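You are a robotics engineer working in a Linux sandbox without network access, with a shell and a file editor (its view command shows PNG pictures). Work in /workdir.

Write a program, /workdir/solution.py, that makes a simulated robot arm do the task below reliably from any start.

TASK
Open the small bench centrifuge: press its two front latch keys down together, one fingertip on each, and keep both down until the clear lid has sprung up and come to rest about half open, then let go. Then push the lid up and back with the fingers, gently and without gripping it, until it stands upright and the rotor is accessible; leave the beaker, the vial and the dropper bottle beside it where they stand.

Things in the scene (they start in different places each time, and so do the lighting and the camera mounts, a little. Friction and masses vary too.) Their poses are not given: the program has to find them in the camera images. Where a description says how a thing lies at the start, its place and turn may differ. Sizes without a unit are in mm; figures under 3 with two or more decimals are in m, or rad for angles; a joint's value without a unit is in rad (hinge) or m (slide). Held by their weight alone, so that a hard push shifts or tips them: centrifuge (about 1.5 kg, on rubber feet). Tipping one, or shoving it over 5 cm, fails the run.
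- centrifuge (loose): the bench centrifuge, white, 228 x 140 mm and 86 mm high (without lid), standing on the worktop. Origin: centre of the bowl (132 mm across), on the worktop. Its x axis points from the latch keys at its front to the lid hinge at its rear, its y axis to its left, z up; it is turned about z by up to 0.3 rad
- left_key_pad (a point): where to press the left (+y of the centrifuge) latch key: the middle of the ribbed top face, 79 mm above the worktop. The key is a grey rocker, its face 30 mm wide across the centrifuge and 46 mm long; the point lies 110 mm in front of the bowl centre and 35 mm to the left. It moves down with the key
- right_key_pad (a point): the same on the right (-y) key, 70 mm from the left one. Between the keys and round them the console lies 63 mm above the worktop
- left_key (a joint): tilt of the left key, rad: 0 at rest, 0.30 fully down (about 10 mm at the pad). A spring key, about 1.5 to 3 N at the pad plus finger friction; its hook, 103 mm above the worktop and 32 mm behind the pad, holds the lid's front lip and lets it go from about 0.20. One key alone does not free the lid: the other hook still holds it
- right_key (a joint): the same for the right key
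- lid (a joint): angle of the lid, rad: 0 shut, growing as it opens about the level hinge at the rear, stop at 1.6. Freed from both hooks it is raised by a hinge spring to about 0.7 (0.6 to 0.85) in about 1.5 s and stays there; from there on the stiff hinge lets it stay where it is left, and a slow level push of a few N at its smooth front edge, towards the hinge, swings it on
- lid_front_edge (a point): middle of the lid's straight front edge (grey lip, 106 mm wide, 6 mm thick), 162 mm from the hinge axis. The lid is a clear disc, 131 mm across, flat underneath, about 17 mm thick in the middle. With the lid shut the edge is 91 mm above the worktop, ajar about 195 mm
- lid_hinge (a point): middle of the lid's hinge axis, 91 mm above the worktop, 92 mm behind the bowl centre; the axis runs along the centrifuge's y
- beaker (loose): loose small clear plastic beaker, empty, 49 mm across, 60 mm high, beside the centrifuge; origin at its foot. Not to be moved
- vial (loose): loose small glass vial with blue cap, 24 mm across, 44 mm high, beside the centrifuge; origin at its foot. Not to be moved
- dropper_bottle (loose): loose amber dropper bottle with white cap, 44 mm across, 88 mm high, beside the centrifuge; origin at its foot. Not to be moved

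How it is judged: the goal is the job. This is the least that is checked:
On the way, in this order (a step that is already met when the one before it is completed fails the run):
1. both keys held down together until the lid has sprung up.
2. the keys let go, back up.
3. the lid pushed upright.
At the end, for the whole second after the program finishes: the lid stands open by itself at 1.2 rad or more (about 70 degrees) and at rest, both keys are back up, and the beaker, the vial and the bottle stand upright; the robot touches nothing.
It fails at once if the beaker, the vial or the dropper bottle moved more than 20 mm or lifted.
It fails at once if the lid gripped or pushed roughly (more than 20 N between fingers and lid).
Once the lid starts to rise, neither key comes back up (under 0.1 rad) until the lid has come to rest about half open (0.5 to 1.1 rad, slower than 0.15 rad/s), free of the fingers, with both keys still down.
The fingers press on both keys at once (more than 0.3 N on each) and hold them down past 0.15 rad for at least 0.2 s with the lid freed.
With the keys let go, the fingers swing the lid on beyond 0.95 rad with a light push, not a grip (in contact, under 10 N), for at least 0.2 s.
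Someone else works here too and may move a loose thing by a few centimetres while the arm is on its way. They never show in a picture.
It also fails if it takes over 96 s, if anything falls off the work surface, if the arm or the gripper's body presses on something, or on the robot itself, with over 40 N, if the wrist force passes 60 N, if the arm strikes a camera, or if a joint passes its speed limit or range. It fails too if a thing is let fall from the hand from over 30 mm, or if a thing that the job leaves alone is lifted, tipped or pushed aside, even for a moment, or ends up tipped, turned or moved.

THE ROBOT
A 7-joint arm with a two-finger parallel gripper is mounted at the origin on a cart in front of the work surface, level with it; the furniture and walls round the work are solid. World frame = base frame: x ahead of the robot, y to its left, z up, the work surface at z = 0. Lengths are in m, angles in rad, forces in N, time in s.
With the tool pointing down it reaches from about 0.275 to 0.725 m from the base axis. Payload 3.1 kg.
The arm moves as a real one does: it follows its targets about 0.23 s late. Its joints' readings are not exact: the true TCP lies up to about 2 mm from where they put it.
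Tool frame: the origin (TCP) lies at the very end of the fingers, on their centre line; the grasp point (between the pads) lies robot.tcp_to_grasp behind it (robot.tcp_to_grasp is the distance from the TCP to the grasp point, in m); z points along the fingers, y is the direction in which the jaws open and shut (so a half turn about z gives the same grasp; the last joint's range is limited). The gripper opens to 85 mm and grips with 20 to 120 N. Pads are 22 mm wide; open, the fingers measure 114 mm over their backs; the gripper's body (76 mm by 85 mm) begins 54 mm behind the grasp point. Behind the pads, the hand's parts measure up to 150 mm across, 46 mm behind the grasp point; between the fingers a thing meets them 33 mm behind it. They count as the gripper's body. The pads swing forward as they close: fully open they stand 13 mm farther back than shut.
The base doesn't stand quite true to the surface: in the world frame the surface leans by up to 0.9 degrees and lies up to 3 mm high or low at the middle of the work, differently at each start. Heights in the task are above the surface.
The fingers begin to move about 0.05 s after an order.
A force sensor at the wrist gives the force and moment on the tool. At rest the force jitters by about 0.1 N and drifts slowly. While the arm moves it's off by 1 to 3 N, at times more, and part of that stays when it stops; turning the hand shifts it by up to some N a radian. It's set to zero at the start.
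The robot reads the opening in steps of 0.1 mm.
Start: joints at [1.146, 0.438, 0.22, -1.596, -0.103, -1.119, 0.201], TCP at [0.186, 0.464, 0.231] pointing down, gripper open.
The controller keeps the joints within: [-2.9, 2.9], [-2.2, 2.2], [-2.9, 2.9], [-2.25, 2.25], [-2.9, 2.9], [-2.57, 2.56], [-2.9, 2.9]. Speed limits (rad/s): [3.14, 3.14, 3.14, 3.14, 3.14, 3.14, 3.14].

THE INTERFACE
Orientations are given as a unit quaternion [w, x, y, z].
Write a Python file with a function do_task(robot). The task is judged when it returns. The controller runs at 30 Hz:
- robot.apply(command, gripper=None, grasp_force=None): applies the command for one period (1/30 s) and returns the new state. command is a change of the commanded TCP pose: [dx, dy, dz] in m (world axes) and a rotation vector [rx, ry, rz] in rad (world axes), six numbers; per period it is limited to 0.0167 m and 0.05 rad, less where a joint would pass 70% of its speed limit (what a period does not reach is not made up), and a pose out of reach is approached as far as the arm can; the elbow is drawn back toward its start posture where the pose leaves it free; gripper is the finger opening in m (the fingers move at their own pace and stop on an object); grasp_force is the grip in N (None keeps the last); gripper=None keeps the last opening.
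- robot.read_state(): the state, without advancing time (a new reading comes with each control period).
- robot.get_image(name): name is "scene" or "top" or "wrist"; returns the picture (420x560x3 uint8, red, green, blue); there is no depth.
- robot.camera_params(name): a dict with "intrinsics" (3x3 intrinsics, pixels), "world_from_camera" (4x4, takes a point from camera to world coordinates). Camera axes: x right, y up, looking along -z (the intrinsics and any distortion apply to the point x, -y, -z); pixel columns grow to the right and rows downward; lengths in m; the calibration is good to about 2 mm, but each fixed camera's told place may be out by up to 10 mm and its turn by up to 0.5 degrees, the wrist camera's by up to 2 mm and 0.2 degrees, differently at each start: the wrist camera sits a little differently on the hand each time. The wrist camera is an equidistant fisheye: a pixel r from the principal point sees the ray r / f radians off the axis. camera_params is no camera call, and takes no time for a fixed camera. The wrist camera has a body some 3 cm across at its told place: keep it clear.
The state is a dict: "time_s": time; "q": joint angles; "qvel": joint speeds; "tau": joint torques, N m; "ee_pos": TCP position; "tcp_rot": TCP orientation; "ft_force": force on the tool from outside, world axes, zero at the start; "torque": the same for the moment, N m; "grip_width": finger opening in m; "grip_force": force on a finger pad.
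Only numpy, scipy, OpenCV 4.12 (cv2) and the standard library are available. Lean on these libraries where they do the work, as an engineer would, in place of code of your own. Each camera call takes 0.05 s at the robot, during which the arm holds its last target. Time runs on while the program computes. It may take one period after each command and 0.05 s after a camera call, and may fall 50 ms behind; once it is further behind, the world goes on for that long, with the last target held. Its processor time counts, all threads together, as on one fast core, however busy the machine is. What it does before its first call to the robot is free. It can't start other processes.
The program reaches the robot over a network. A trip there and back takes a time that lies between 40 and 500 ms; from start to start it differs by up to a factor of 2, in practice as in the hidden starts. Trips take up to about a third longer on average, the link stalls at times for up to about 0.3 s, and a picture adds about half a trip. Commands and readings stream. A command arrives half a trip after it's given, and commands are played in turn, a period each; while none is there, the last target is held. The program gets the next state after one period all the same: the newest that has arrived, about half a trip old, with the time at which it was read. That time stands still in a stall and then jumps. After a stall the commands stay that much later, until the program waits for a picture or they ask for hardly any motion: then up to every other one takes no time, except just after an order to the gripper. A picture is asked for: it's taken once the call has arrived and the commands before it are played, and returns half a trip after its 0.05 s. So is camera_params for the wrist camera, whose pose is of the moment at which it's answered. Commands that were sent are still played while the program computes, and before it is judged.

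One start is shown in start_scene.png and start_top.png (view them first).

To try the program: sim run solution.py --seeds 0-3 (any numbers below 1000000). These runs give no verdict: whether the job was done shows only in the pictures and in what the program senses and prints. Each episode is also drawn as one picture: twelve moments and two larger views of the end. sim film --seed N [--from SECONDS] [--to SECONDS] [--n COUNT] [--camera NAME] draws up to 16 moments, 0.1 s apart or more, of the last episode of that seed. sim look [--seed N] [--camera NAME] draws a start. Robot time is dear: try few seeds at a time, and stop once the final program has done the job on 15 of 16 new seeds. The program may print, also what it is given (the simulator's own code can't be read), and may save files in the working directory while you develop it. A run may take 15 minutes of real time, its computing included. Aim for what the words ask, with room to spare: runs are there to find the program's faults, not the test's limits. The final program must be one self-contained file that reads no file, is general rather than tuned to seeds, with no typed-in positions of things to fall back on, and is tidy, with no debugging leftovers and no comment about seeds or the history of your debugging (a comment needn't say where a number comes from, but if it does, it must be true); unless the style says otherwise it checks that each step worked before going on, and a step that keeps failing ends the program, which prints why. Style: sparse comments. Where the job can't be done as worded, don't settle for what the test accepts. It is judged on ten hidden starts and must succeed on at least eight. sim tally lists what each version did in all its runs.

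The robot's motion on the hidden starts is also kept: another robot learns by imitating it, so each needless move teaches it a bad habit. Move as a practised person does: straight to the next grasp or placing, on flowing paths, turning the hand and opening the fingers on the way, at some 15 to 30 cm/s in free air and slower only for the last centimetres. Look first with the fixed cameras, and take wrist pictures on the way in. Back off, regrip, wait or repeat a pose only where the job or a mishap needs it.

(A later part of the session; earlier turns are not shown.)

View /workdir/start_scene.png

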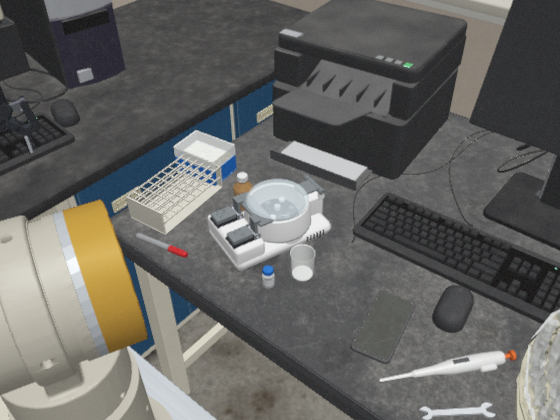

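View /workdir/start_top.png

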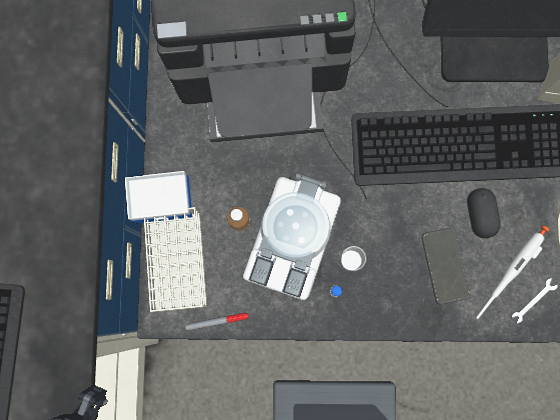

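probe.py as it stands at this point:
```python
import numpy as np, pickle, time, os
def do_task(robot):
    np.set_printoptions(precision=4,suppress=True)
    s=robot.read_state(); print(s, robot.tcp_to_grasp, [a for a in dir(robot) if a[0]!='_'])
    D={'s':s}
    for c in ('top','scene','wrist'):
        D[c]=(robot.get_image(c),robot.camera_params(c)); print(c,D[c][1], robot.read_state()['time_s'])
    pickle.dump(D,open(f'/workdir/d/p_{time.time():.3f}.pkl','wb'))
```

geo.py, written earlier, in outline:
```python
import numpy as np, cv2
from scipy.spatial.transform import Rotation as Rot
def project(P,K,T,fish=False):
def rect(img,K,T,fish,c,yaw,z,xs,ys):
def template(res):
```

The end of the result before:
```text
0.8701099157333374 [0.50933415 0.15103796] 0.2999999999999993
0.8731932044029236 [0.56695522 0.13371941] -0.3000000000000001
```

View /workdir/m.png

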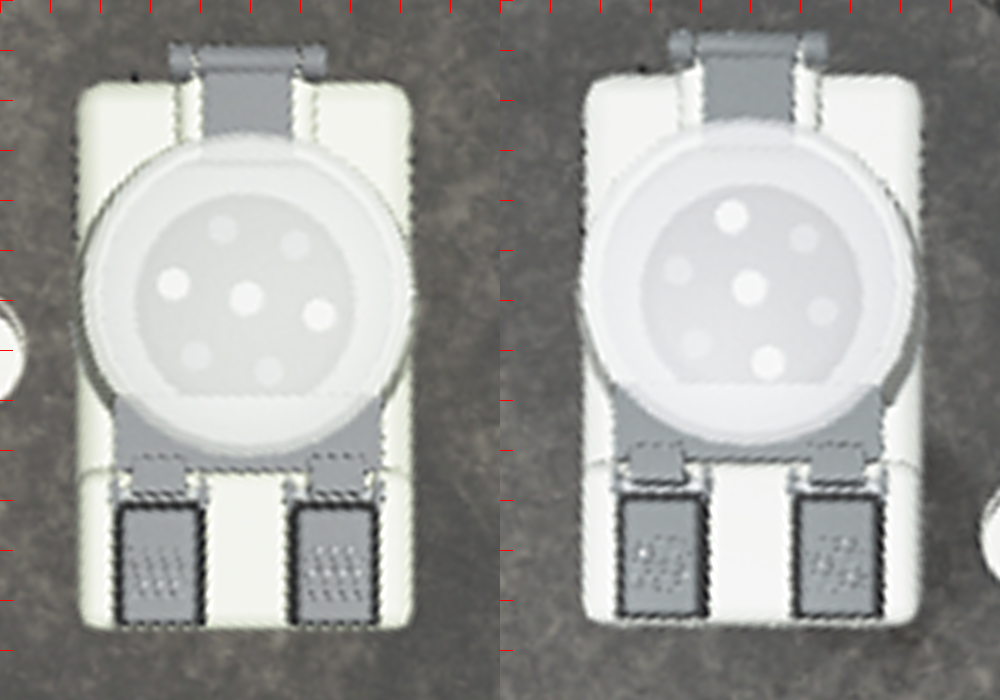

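```bash
cd /workdir; (cat geo.py; cat <<'E'
import pickle,time
def quat(q): return Rot.from_quat(q,scalar_first=True)
def hand(yaw,tilt): return Rot.from_euler('z',yaw)*Rot.from_euler('y',-tilt)*Rot.from_euler('x',np.pi)
class Arm:
    def __init__(s,r):
        s.r=r;st=r.read_state();s.p=st['ee_pos'].copy();s.R=quat(st['tcp_rot']);s.log=[]
    def step(s,p,R,g=None):
        st=s.r.apply(np.r_[p-s.p,(R*s.R.inv()).as_rotvec()],gripper=g);s.p,s.R=p,R;s.log.append((p,st));return st
    def move(s,p,R,T,g=None):
        p0,R0=s.p,s.R;rv=(R*R0.inv()).as_rotvec();n=int(T*30)
        for i in range(1,n+1):
            u=i/n;u=u*u*(3-2*u)
            s.step(p0+u*(p-p0),Rot.from_rotvec(u*rv)*R0,g)
    def wait(s,n):
        for i in range(n): s.step(s.p,s.R)
def do_task(robot):
    np.set_printoptions(precision=4,suppress=True)
    a=Arm(robot);D={}
    p=robot.camera_params('top');m,c,yaw=coarse(robot.get_image('top'),p['intrinsics'],p['world_from_camera'])
    D['c']=(c,yaw);Rz=Rot.from_euler('z',yaw);W=lambda *v:np.r_[c,0]+Rz.apply(v)
    H=hand(yaw,.35)
    for k,(x,z,T) in enumerate(((-.125,.14,2.4),(-.11,.105,.8))):
        a.move(W(x,0,z),H,T,.061);a.wait(20)
        D[k]={n:(robot.get_image(n),robot.camera_params(n)) for n in (('wrist','top','scene') if k else ('wrist',))};D[k]['s']=robot.read_state()
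        print(a.p,D[k]['s'])
    D['log']=a.log
    pickle.dump(D,open(f'/workdir/d/q_{time.time():.3f}.pkl','wb'))
E
) > probe.py; sim run probe.py --seeds 2-4
cat > v3.py <<'E'
import pickle,glob
from geo import *
o=[]
for f in sorted(glob.glob('d/q_*')):
    D=pickle.load(open(f,'rb'))
    o.append(np.hstack([D[0]['wrist'][0]]+[D[1][n][0] for n in('wrist','top','scene')]))
cv2.imwrite('m.png',np.vstack(o)[...,::-1])
E
python3 v3.py
```

View /workdir/m.png

```text
seed 2: ran (9.06 s, 0.07 s of it while the program computed)
  peaks (forces smoothed over 0.04 s; joint_speed as a share of its limit): {'wrist_N': 0.72, 'joint_speed': 0.21}
  printed:
    [0.4144 0.1807 0.14  ] {'time_s': 4.275, 'q': array([ 1.1   ,  0.6332, -0.4422, -2.0152, -0.1391, -0.3555,  1.1574]), 'qvel': array([-0.0001,  0.0033,  0.0049, -0.0007,  0.0005, -0.0019,  0.0013]), 'tau': array([-16.455 , -50.2828,  -5.4631,   8.5029,  -4.8978,   3.6835,
             0.5798]), 'ee_pos': array([0.4167, 0.1835, 0.142 ]), 'tcp_rot': array([ 0.0239,  0.9751, -0.1331,  0.1759]), 'ft_force': array([-0.018 , -0.2023,  0.2721]), 'torque': array([0.0631, 0.304 , 0.0145]), 'grip_force': 0.0, 'grip_width': 0.061028}
    [0.4289 0.1767 0.105 ] {'time_s': 7.6167, 'q': array([ 1.0383,  0.7198, -0.4128, -2.0199, -0.1328, -0.2551,  1.1429]), 'qvel': array([ 0.0001, -0.0031, -0.0001,  0.0006,  0.0009, -0.0004,  0.0004]), 'tau': array([-12.3265, -37.8672, -22.8216,  19.2472,   2.5347,   2.7128,
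            -0.5843]), 'ee_pos': array([0.4306, 0.1793, 0.1069]), 'tcp_rot': array([ 0.0239,  0.9752, -0.133 ,  0.1754]), 'ft_force': array([-0.1088, -0.3009,  0.098 ]), 'torque': array([0.0764, 0.2967, 0.0017]), 'grip_force': 0.0, 'grip_width': 0.061028}
seed 3: ran (8.2 s, 0.07 s of it while the program computed)
  peaks (forces smoothed over 0.04 s; joint_speed as a share of its limit): {'wrist_N': 0.78, 'joint_speed': 0.19}
  printed:
    [0.4122 0.0777 0.14  ] {'time_s': 3.9917, 'q': array([ 0.6997,  0.4413, -0.3239, -2.2115,  0.047 , -0.17  ,  0.3238]), 'qvel': array([ 0.0024, -0.001 ,  0.0006, -0.0006,  0.0044, -0.002 ,  0.0001]), 'tau': array([-16.0552, -20.6346,  -9.622 ,  18.9357,   2.5281,   3.5243,
            -0.5806]), 'ee_pos': array([0.4131, 0.0813, 0.1449]), 'tcp_rot': array([-0.0051,  0.9832,  0.0295,  0.1798]), 'ft_force': array([ 0.0241, -0.1371, -0.2864]), 'torque': array([-0.0347,  0.3275, -0.0085]), 'grip_force': 0.0, 'grip_width': 0.061028}
    [0.4272 0.0786 0.105 ] {'time_s': 6.7917, 'q': array([ 0.6224,  0.5397, -0.2636, -2.1995,  0.1106, -0.0762,  0.2512]), 'qvel': array([-0.0029, -0.0012,  0.0007,  0.0001, -0.0015, -0.0011, -0.0004]), 'tau': array([ -0.1944, -27.266 , -17.6762,  18.9248,   2.7313,  -2.2095,
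            -0.5781]), 'ee_pos': array([0.4292, 0.0818, 0.1105]), 'tcp_rot': array([-0.005 ,  0.9831,  0.0288,  0.1807]), 'ft_force': array([ 0.236 , -0.069 ,  0.0725]), 'torque': array([-0.0393,  0.3147,  0.0051]), 'grip_force': 0.0, 'grip_width': 0.061028}
seed 4: ran (8.43 s, 0.06 s of it while the program computed)
  peaks (forces smoothed over 0.04 s; joint_speed as a share of its limit): {'wrist_N': 0.9, 'joint_speed': 0.2}
  printed:
    [0.3915 0.1763 0.14  ] {'time_s': 4.175, 'q': array([ 1.147 ,  0.6064, -0.4664, -2.0911, -0.1104, -0.3019,  1.0939]), 'qvel': array([ 0.001 , -0.0007,  0.0018, -0.0008,  0.0006, -0.0006, -0.001 ]), 'tau': array([-16.7662, -28.6929, -20.8499,   2.8992,   2.2276,   3.7939,
             0.5786]), 'ee_pos': array([0.3924, 0.176 , 0.1402]), 'tcp_rot': array([ 0.0189,  0.9792, -0.1036,  0.1733]), 'ft_force': array([0.4651, 0.5442, 0.0599]), 'torque': array([0.0817, 0.2876, 0.004 ]), 'grip_force': 0.0, 'grip_width': 0.061028}
    [0.4062 0.1732 0.105 ] {'time_s': 7.025, 'q': array([ 1.0767,  0.7   , -0.4322, -2.09  , -0.0807, -0.198 ,  1.0549]), 'qvel': array([ 0.0029, -0.0004, -0.0006, -0.0004, -0.0017, -0.0014,  0.0032]), 'tau': array([  7.9936, -33.4937, -22.2635,  18.6022,   2.6381,  -1.3125,
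            -0.5843]), 'ee_pos': array([0.4075, 0.1728, 0.1053]), 'tcp_rot': array([ 0.0186,  0.9791, -0.104 ,  0.1735]), 'ft_force': array([0.2995, 0.0371, 0.0797]), 'torque': array([0.0622, 0.286 , 0.0014]), 'grip_force': 0.0, 'grip_width': 0.061028}
seed 2 drawn, picture: /workdir/pics/film_5_2.png
seed 3 drawn, picture: /workdir/pics/film_5_3.png
seed 4 drawn, picture: /workdir/pics/film_5_4.png
3 run
```

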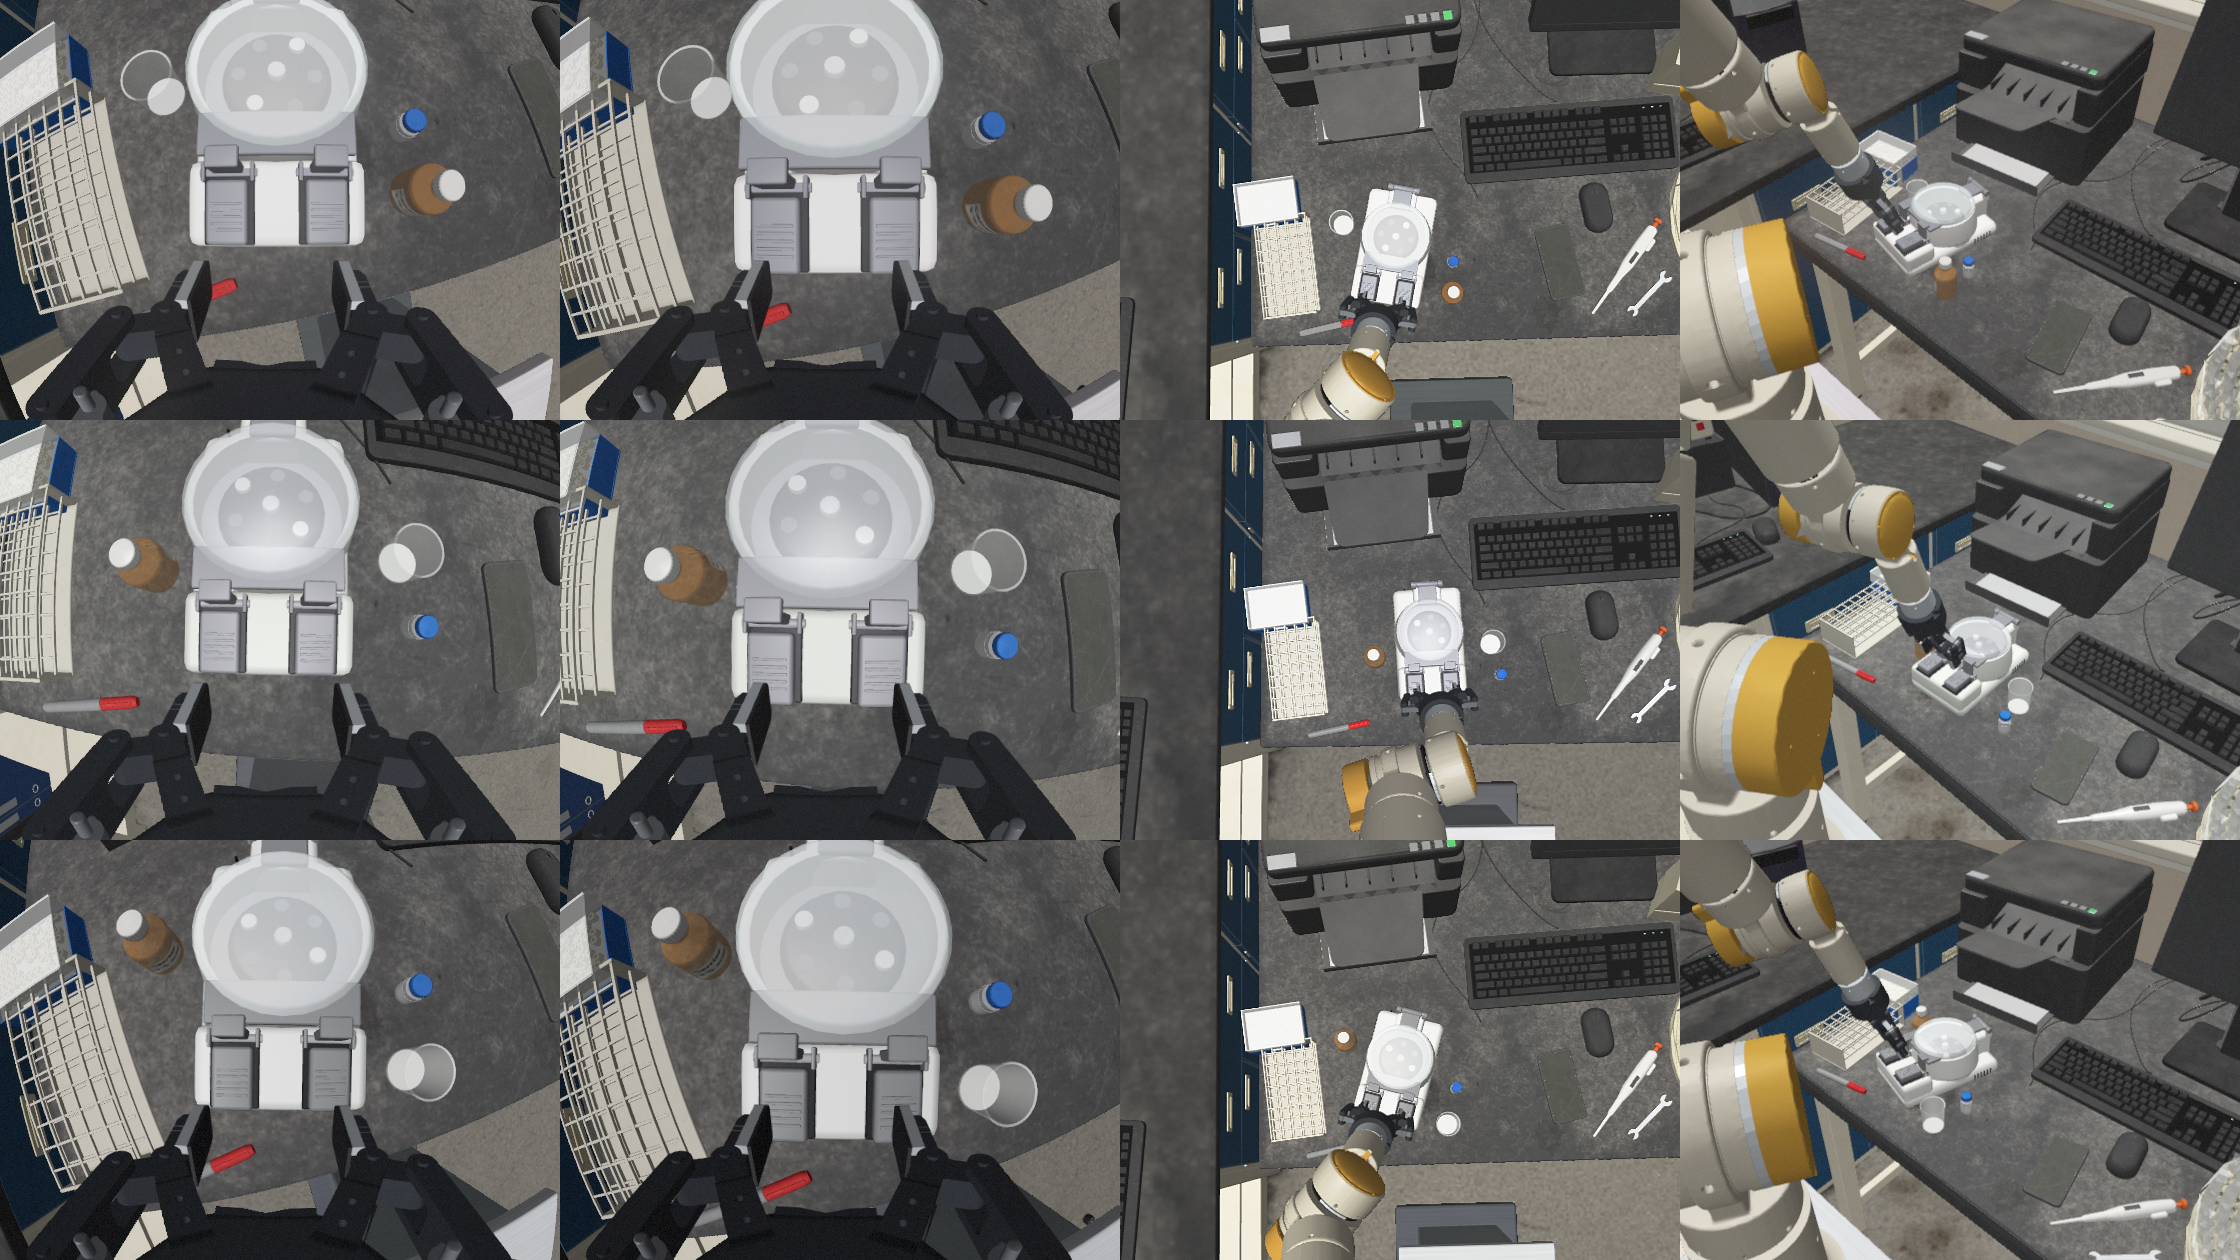

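```bash
cd /workdir; cat > v4.py <<'E'
import pickle,glob
from geo import *
from scipy.optimize import least_squares
np.set_printoptions(precision=4,suppress=True,linewidth=150)
Q=[];P=[];RR=[];o=[]
for f in sorted(glob.glob('d/q_*')):
    D=pickle.load(open(f,'rb'))
    print(f)
    for p,s in D['log'][::6]: print(s['time_s'],p,(s['ee_pos']-p)*1e3,s['ft_force'],s['q'][[3,5]])
    for p,s in D['log']: Q.append(s['q']);P.append(s['ee_pos']);RR.append(s['tcp_rot'])
    o.append(np.vstack([cv2.resize(D[k]['wrist'][0][110:330,160:400],None,fx=3,fy=3,interpolation=cv2.INTER_CUBIC) for k in (0,1)]))
cv2.imwrite('m.png',np.hstack(o)[...,::-1])
Q=np.array(Q);P=np.array(P)
def fk(q,x):
    R=Rot.identity(len(q));p=np.zeros((len(q),3))
    for i,(ax,sg) in enumerate(zip('zyzyzyz',(1,1,1,-1,1,-1,1))):
        p=p+R.apply(x[3*i:3*i+3]);R=R*Rot.from_euler(ax,sg*q[:,i])
    return p+R.apply(x[21:]),R
r=least_squares(lambda x:np.r_[(fk(Q,x)[0]-P).ravel(),x*1e-3],np.zeros(24));print(r.x.reshape(-1,3),abs(r.fun).max())
print((fk(Q,r.x)[1].inv()*Rot.from_quat(RR,scalar_first=True)).as_rotvec()[::60])
E
python3 v4.py
```

View /workdir/m.png

```text
d/q_1799214127.299.pkl
0.3667 [0.185  0.4643 0.231 ] [0.0027 0.1627 0.1158] [ 0.2065 -0.1198 -0.0024] [-1.5957 -1.1194]
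0.55 [0.1904 0.4568 0.2287] [-5.37    7.6586  2.485 ] [ 0.2759 -0.0482 -0.0157] [-1.5957 -1.1194]
0.75 [0.2027 0.4396 0.2233] [-17.6853  24.8167   7.9089] [ 0.2827  0.1651 -0.052 ] [-1.5957 -1.1194]
0.9583 [0.2205 0.4148 0.2154] [-30.0654  46.0991  15.5143] [ 0.4125  0.4142 -1.4686] [-1.6091 -1.1023]
1.1667 [0.2424 0.3843 0.2058] [-40.8821  59.9013  19.5322] [-0.6659  1.2488  0.1715] [-1.6607 -1.0538]
1.3583 [0.2668 0.3502 0.195 ] [-51.1205  73.1028  23.5526] [ 1.3614  1.3881 -0.7252] [-1.725  -0.9873]
1.5667 [0.2925 0.3144 0.1836] [-55.6683  79.5374  25.589 ] [ 0.3714 -0.5288 -0.0954] [-1.8061 -0.8977]
1.7667 [0.318  0.2789 0.1724] [-57.3391  82.3305  26.5091] [ 1.5111 -1.3047 -0.7104] [-1.8852 -0.8011]
1.9667 [0.3417 0.2457 0.1619] [-55.271   81.5975  28.7353] [1.0102 0.4462 0.8703] [-1.9566 -0.7   ]
2.1583 [0.3624 0.2169 0.1528] [-51.6138  76.7278  27.026 ] [-1.2959  0.1724  0.8791] [-2.0117 -0.6035]
2.3667 [0.3785 0.1944 0.1457] [-42.6939  64.3688  22.6626] [ 1.0174 -0.9006 -0.8947] [-2.053  -0.5053]
2.5667 [0.3887 0.1803 0.1413] [-32.0713  50.9931  17.8066] [-0.4663  0.4111 -1.168 ] [-2.0756 -0.4244]
2.7667 [0.3915 0.1763 0.14  ] [-17.4607  30.6037  11.01  ] [-0.3192  0.1515  1.2836] [-2.0858 -0.3625]
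2.9667 [0.3915 0.1763 0.14  ] [-5.505  10.5171  3.6276] [-0.0137  2.7891 -0.1487] [-2.0897 -0.3229]
3.1667 [0.3915 0.1763 0.14  ] [-0.2701  2.0483  0.8873] [0.6879 0.1142 0.379 ] [-2.0905 -0.3063]
3.35 [0.3915 0.1763 0.14  ] [0.7007 0.6304 0.5184] [0.7271 0.7332 0.2833] [-2.0908 -0.3028]
4.3417 [0.3932 0.1759 0.1361] [-0.7408  0.0881  4.117 ] [0.5482 0.5828 0.0187] [-2.0911 -0.3019]
4.5417 [0.3979 0.1749 0.1247] [-5.51    1.0331 15.4667] [ 0.4579  0.7404 -0.1496] [-2.0912 -0.3019]
4.7417 [0.4032 0.1738 0.1122] [-8.5504  0.7388 26.0588] [0.7939 0.1368 0.7002] [-2.092 -0.292]
4.9417 [0.4061 0.1732 0.1052] [-8.0869  1.2377 23.0486] [-0.416   0.5444 -0.2907] [-2.094  -0.2632]
5.1417 [0.4062 0.1732 0.105 ] [-3.4937  0.2439 10.9463] [ 0.4326  1.4222 -0.396 ] [-2.0951 -0.2281]
5.3333 [0.4062 0.1732 0.105 ] [-0.5119 -0.7436  2.6412] [ 0.4056 -0.0156 -0.2243] [-2.095  -0.2051]
5.5417 [0.4062 0.1732 0.105 ] [ 0.0405 -1.0117  0.4406] [ 0.3581  0.358  -0.2347] [-2.0949 -0.1985]
d/q_1799214127.392.pkl
0.3667 [0.184  0.4605 0.2257] [0.0408 0.1721 0.1035] [ 0.1837 -0.0956 -0.093 ] [-1.6016 -1.1193]
0.5583 [0.1899 0.4505 0.2235] [-5.9603 10.12    2.2889] [ 0.048  -0.2406  0.153 ] [-1.6016 -1.1193]
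0.7667 [0.2035 0.4277 0.2184] [-19.5079  32.9356   7.4436] [-0.3103 -0.3553 -0.5426] [-1.6016 -1.1192]
0.9583 [0.2232 0.3947 0.211 ] [-32.137   59.9902  16.2638] [ 0.0094  0.5366 -0.3767] [-1.6251 -1.0943]
1.1583 [0.2473 0.3542 0.2019] [-45.0635  82.1105  22.7226] [ 0.6373  1.34   -0.3553] [-1.6847 -1.0408]
1.3583 [0.2744 0.3088 0.1918] [-55.0514  98.4368  26.49  ] [-0.6805 -1.1781  1.7477] [-1.771  -0.9605]
1.5583 [0.3028 0.2612 0.1811] [-60.6905 108.2242  28.7708] [-0.4833 -1.8977 -1.2037] [-1.8705 -0.8611]
1.7583 [0.3309 0.214  0.1705] [-63.0935 112.079   29.4304] [ 0.815  -1.1881  1.5011] [-1.9702 -0.7492]
1.9667 [0.3572 0.17   0.1607] [-59.7919 107.7311  28.478 ] [ 0.8841 -1.4211 -0.5239] [-2.0621 -0.6253]
2.1667 [0.38   0.1317 0.1521] [-53.1141 100.3405  29.4356] [-0.9367  0.5214 -0.5263] [-2.1297 -0.5056]
2.35 [0.3978 0.1018 0.1454] [-46.3015  89.5109  26.8675] [ 0.9162  1.3075 -0.2054] [-2.1706 -0.4031]
2.5583 [0.409  0.083  0.1412] [-32.7345  67.0059  21.7706] [-0.8359 -0.1125  0.3269] [-2.1961 -0.3052]
2.7417 [0.4122 0.0777 0.14  ] [-18.0402  42.3286  16.4223] [1.0466 0.1967 0.3957] [-2.2065 -0.2406]
2.9583 [0.4122 0.0777 0.14  ] [-3.3865 15.3789 11.7662] [ 0.6718 -1.2371 -0.8243] [-2.211  -0.1921]
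3.1667 [0.4122 0.0777 0.14  ] [1.2839 5.9524 7.4663] [ 0.0144 -0.105  -0.4246] [-2.2116 -0.1736]
3.3583 [0.4122 0.0777 0.14  ] [1.6759 4.1786 6.079 ] [-0.0372 -0.5954 -0.454 ] [-2.2115 -0.1703]
4.15 [0.4139 0.0778 0.1361] [-0.7375  3.5008  8.8373] [ 0.0004 -0.1162 -0.212 ] [-2.2115 -0.17  ]
4.35 [0.4187 0.0781 0.1247] [-4.7894  3.6045 20.601 ] [-0.1617 -0.3357 -0.2388] [-2.21 -0.17]
4.55 [0.4241 0.0784 0.1122] [-8.5687  1.1198 30.8466] [-0.1147 -0.0911  0.438 ] [-2.2099 -0.1615]
4.7667 [0.4271 0.0786 0.1052] [-7.2002  2.5564 27.0958] [-0.7677 -0.0619 -0.6332] [-2.2096 -0.1314]
4.9583 [0.4272 0.0786 0.105 ] [-2.5263  2.8885 15.6806] [ 0.0024  0.0441 -0.5716] [-2.2084 -0.0994]
5.1667 [0.4272 0.0786 0.105 ] [0.8293 3.0866 7.4549] [ 0.3268 -0.3893 -0.5772] [-2.2062 -0.0777]
5.3583 [0.4272 0.0786 0.105 ] [1.8473 3.4403 6.0947] [ 0.2578 -0.1222 -0.0393] [-2.2043 -0.0736]
d/q_1799214127.524.pkl
0.4333 [0.1843 0.4615 0.2293] [-0.0835  0.131   0.0738] [ 0.0422 -0.2896 -0.2818] [-1.6016 -1.1193]
0.6417 [0.1903 0.4542 0.227 ] [-6.041   7.4199  2.4049] [ 0.1699 -0.119  -0.0516] [-1.6016 -1.1193]
0.8333 [0.204  0.4375 0.2217] [-19.7175  24.1108   7.7208] [ 0.191  -0.3323 -0.0695] [-1.6016 -1.1193]
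1.0333 [0.2238 0.4133 0.214 ] [-36.9837  48.4982  16.3272] [0.0229 0.6004 0.8523] [-1.6041 -1.112 ]
1.2417 [0.2482 0.3836 0.2045] [-49.865   65.8373  22.1328] [-0.0635  0.1274  0.0402] [-1.6409 -1.0739]
1.4417 [0.2755 0.3503 0.1939] [-62.4059  80.3875  26.5949] [-0.3905  0.5275 -1.4511] [-1.698  -1.0127]
1.6417 [0.3041 0.3154 0.1828] [-69.5148  89.4929  29.5953] [ 0.8348 -0.1114 -0.5898] [-1.7678 -0.9336]
1.8417 [0.3325 0.2808 0.1718] [-72.4243  93.4023  30.8929] [ 1.9203 -0.1346 -0.5193] [-1.84   -0.8431]
2.0083 [0.359  0.2484 0.1615] [-75.5595  98.6778  34.6443] [-2.7148  1.2775 -1.1375] [-1.8958 -0.7632]
2.2417 [0.382  0.2203 0.1526] [-65.3716  86.943   31.3165] [-0.9103  0.1015  0.3306] [-1.9586 -0.6512]
2.4417 [0.4    0.1984 0.1456] [-56.9223  76.645   27.2606] [-1.4397 -0.5003 -0.1794] [-1.9938 -0.5613]
2.6333 [0.4113 0.1846 0.1412] [-44.2235  62.4729  22.4347] [-0.3502 -1.4941  0.2565] [-2.0114 -0.4867]
2.825 [0.4144 0.1807 0.14  ] [-26.6764  41.4452  15.6087] [-2.1545 -0.4858 -1.8345] [-2.0171 -0.428 ]
3.0333 [0.4144 0.1807 0.14  ] [-10.457   19.0594   7.6722] [ 0.7319 -0.5979  0.6728] [-2.017  -0.3845]
3.2333 [0.4144 0.1807 0.14  ] [-2.5103  5.1753  2.4712] [ 0.4164 -1.8375 -0.4941] [-2.0169 -0.3635]
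3.4333 [0.4144 0.1807 0.14  ] [0.2932 2.8333 1.8321] [0.052  0.0982 0.0651] [-2.0156 -0.3576]
4.4417 [0.4161 0.1803 0.1361] [0.5875 3.3463 5.8998] [ 0.1414 -0.1856  0.252 ] [-2.0152 -0.3555]
4.6417 [0.4208 0.179  0.1247] [-4.1543  4.7381 17.2515] [ 0.1621 -0.1479  0.4567] [-2.0152 -0.3555]
4.8083 [0.4259 0.1776 0.1122] [-9.3068  6.0133 29.3118] [ 0.496   0.1983 -0.1435] [-2.0167 -0.3531]
5.025 [0.4288 0.1768 0.1052] [-9.1261  6.4095 29.9421] [-0.3253 -0.2341 -0.5388] [-2.0191 -0.332 ]
5.2417 [0.4289 0.1767 0.105 ] [-4.4681  4.3054 17.0871] [ 0.1274  0.0184 -0.2797] [-2.0212 -0.2971]
5.4167 [0.4289 0.1767 0.105 ] [-0.6557  2.9366  7.6094] [-0.7444  0.4984 -0.0818] [-2.0215 -0.2713]
5.625 [0.4289 0.1767 0.105 ] [1.4207 2.3035 2.9345] [-0.1184 -0.1482  0.1127] [-2.0214 -0.2577]
[[ 0.     -0.      0.183 ]
 [ 0.      0.0597  0.183 ]
 [-0.      0.0597  0.2083]
 [ 0.     -0.0497  0.2083]
 [ 0.     -0.0497  0.1634]
 [-0.     -0.037   0.1634]
 [ 0.     -0.037   0.1801]
 [-0.      0.      0.1801]] 0.00020834124210270414
[[-0.     -0.      3.1412]
 [-0.      0.      3.1412]
 [-0.      0.      3.1412]
 [ 0.     -0.      3.1412]
 [ 0.      0.      3.1412]
 [ 0.     -0.      3.1412]
 [ 0.     -0.      3.1412]]
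```

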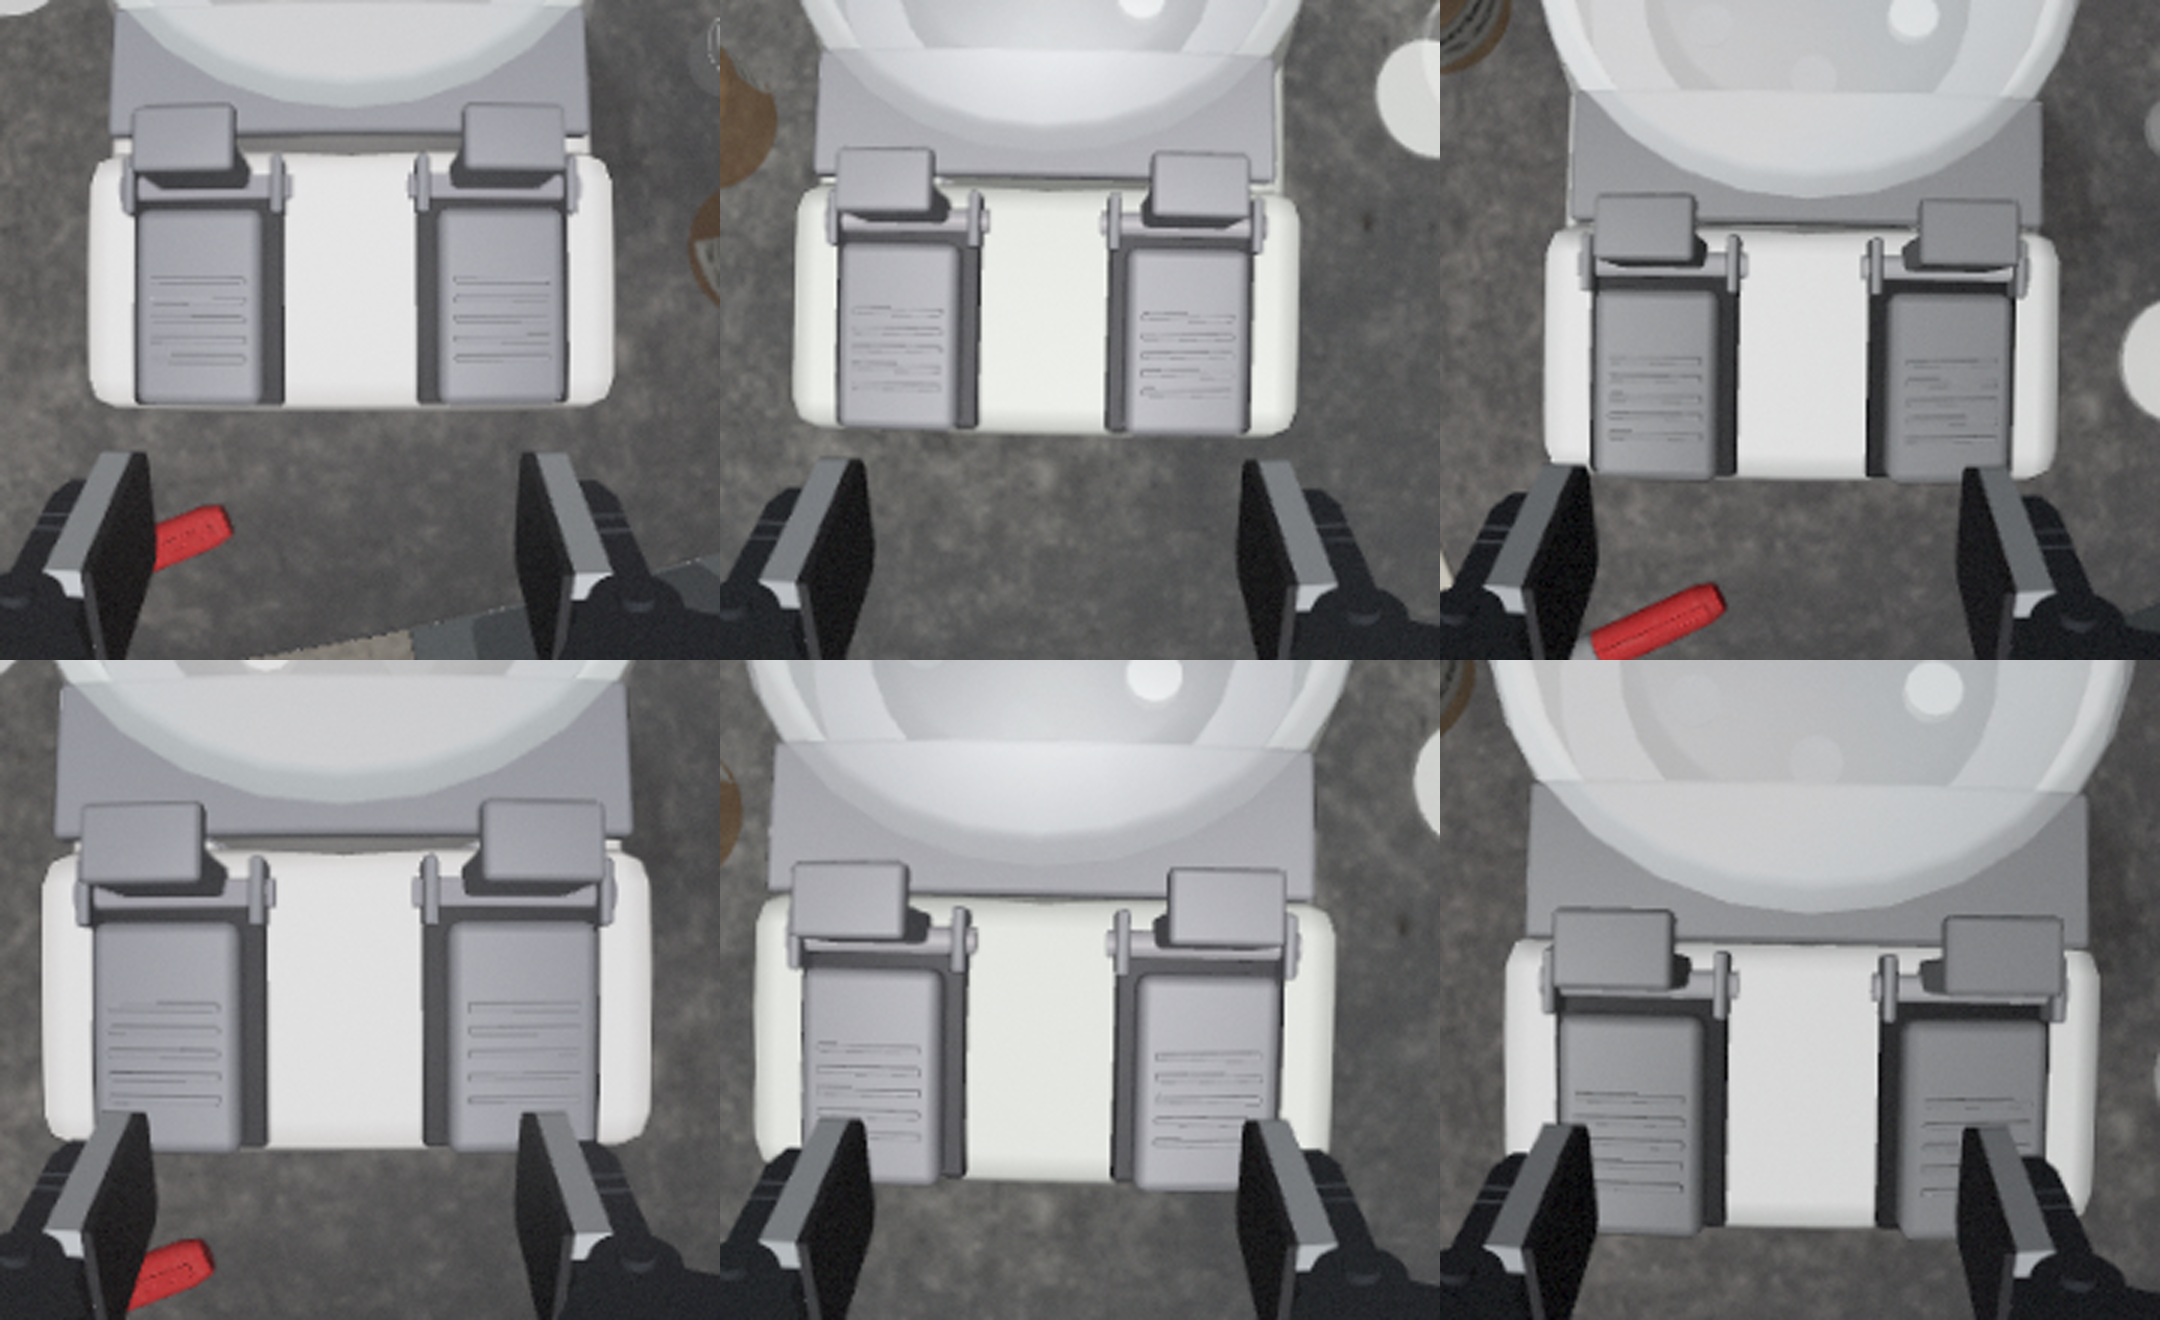

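```bash
cd /workdir; cat > v5.py <<'E'
import pickle,glob
from geo import *
from scipy.optimize import least_squares
from scipy.ndimage import map_coordinates
np.set_printoptions(precision=2,suppress=True,linewidth=170)
# (axis of normal, position, span lo, span hi, z, polarity along +normal)
E=[(1,17,-124,-90,63.5,-1),(1,65.5,-120,-82,58,-1),(1,53,-66,-48,94,-1),(1,50,-122,-90,79,1),(0,-130,-14,14,58,1),(0,-83,24,46,79,-1),(0,-70,-14,14,91,-1)]
E=np.array(E,float)
def pts(E):
    P=[];N=[];S=[];I=[]
    for k,(ax,pos,lo,hi,z,pol) in enumerate(E):
        t=np.linspace(lo,hi,12)
        for m in (1,-1):
            p=np.c_[t,t*0+pos,t*0+z] if ax else np.c_[t*0+pos,t,t*0+z]
            P.append(p*[1,m,1]);N.append(np.tile([0,m*pol,0] if ax else [pol,0,0],(12,1)));I+= [k]*12
    return np.vstack(P)/1e3,np.vstack(N),np.array(I)
def W(x,P): return Rot.from_euler('z',x[3]).apply(P)+x[:3]
o=[]
for f in sorted(glob.glob('d/q_*')):
    D=pickle.load(open(f,'rb'))
    for k in (0,1):
        img,p=D[k]['wrist'];K,T=p['intrinsics'],p['world_from_camera']
        g=cv2.cvtColor(img,cv2.COLOR_RGB2GRAY).astype('f4')
        c,yaw=D['c'];res=.002;t,x0,y0=template(res);t=t[40:];x0-=40*res;xs=np.arange(.2,-.2,-res);best=(-1,)
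        for y in yaw+np.arange(-.1,.11,.025):
            _,m,_,(j,i)=cv2.minMaxLoc(cv2.matchTemplate(rect(g,K,T,True,c,y,.068,xs,xs),t,cv2.TM_CCOEFF_NORMED))
            if m>best[0]: best=(m,np.r_[c+Rot.from_euler('z',y).as_matrix()[:2,:2]@[xs[i]-x0,xs[j]-y0],0,y])
        x=best[1];P,N,I=pts(E)
        for w in (6,4,3):
            d=np.linspace(-w,w,41)/1e3
            uv=project(W(x,(P[:,None]+d[None,:,None]*N[:,None]).reshape(-1,3)),K,T,True)
            pr=map_coordinates(cv2.GaussianBlur(g,(0,0),.7),uv.T[::-1],order=3).reshape(len(P),-1)
            j=np.gradient(pr,axis=1).argmax(1);hit=uv.reshape(len(P),-1,2)[np.arange(len(P)),j]
            u0=project(W(x,P),K,T,True);n=project(W(x,P+N*1e-3),K,T,True)-u0;n/=(n**2).sum(1)[:,None]
            F=lambda x:((hit-project(W(x,P),K,T,True))*n).sum(1)
            x=least_squares(F,x,loss='cauchy',f_scale=.7).x
        r=F(x)
        print(round(best[0],2),(x-np.r_[c,0,yaw])*1e3,np.array([np.median(r[I==i])*E[i,5]+E[i,1] for i in range(len(E))]))
        v=cv2.resize(img,None,fx=3,fy=3,interpolation=cv2.INTER_CUBIC)
        for u in project(W(x,P),K,T,True): cv2.circle(v,tuple(int(a*3+1) for a in u),1,(255,0,0),-1)
        o.append(v[330:990,480:1200])
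cv2.imwrite('m.png',np.vstack([np.hstack(o[::2]),np.hstack(o[1::2])])[...,::-1])
E
python3 v5.py
```

View /workdir/m.png

```text
0.75 [12.18 -6.97  4.27 -7.35] [  16.04   66.62   51.9    50.02 -130.07  -79.62  -70.09]
0.76 [16.68 -4.95  2.2   6.98] [  16.1    67.21   52.76   49.93 -132.51  -82.43  -72.89]
0.77 [  9.65   4.33   0.93 -29.95] [  15.72   66.12   53.06   49.75 -133.35  -82.78  -69.5 ]
0.76 [ 10.79   6.16  -1.38 -15.46] [  15.95   66.73   52.68   49.88 -133.14  -82.75  -69.89]
0.8 [ -2.03  -3.97   1.89 -16.99] [  15.92   66.28   52.6    49.76 -130.99  -82.89  -69.6 ]
0.76 [ -6.99  -2.45   1.99 -11.5 ] [  15.9    65.85   51.63   49.46 -130.14  -83.32  -69.2 ]
```

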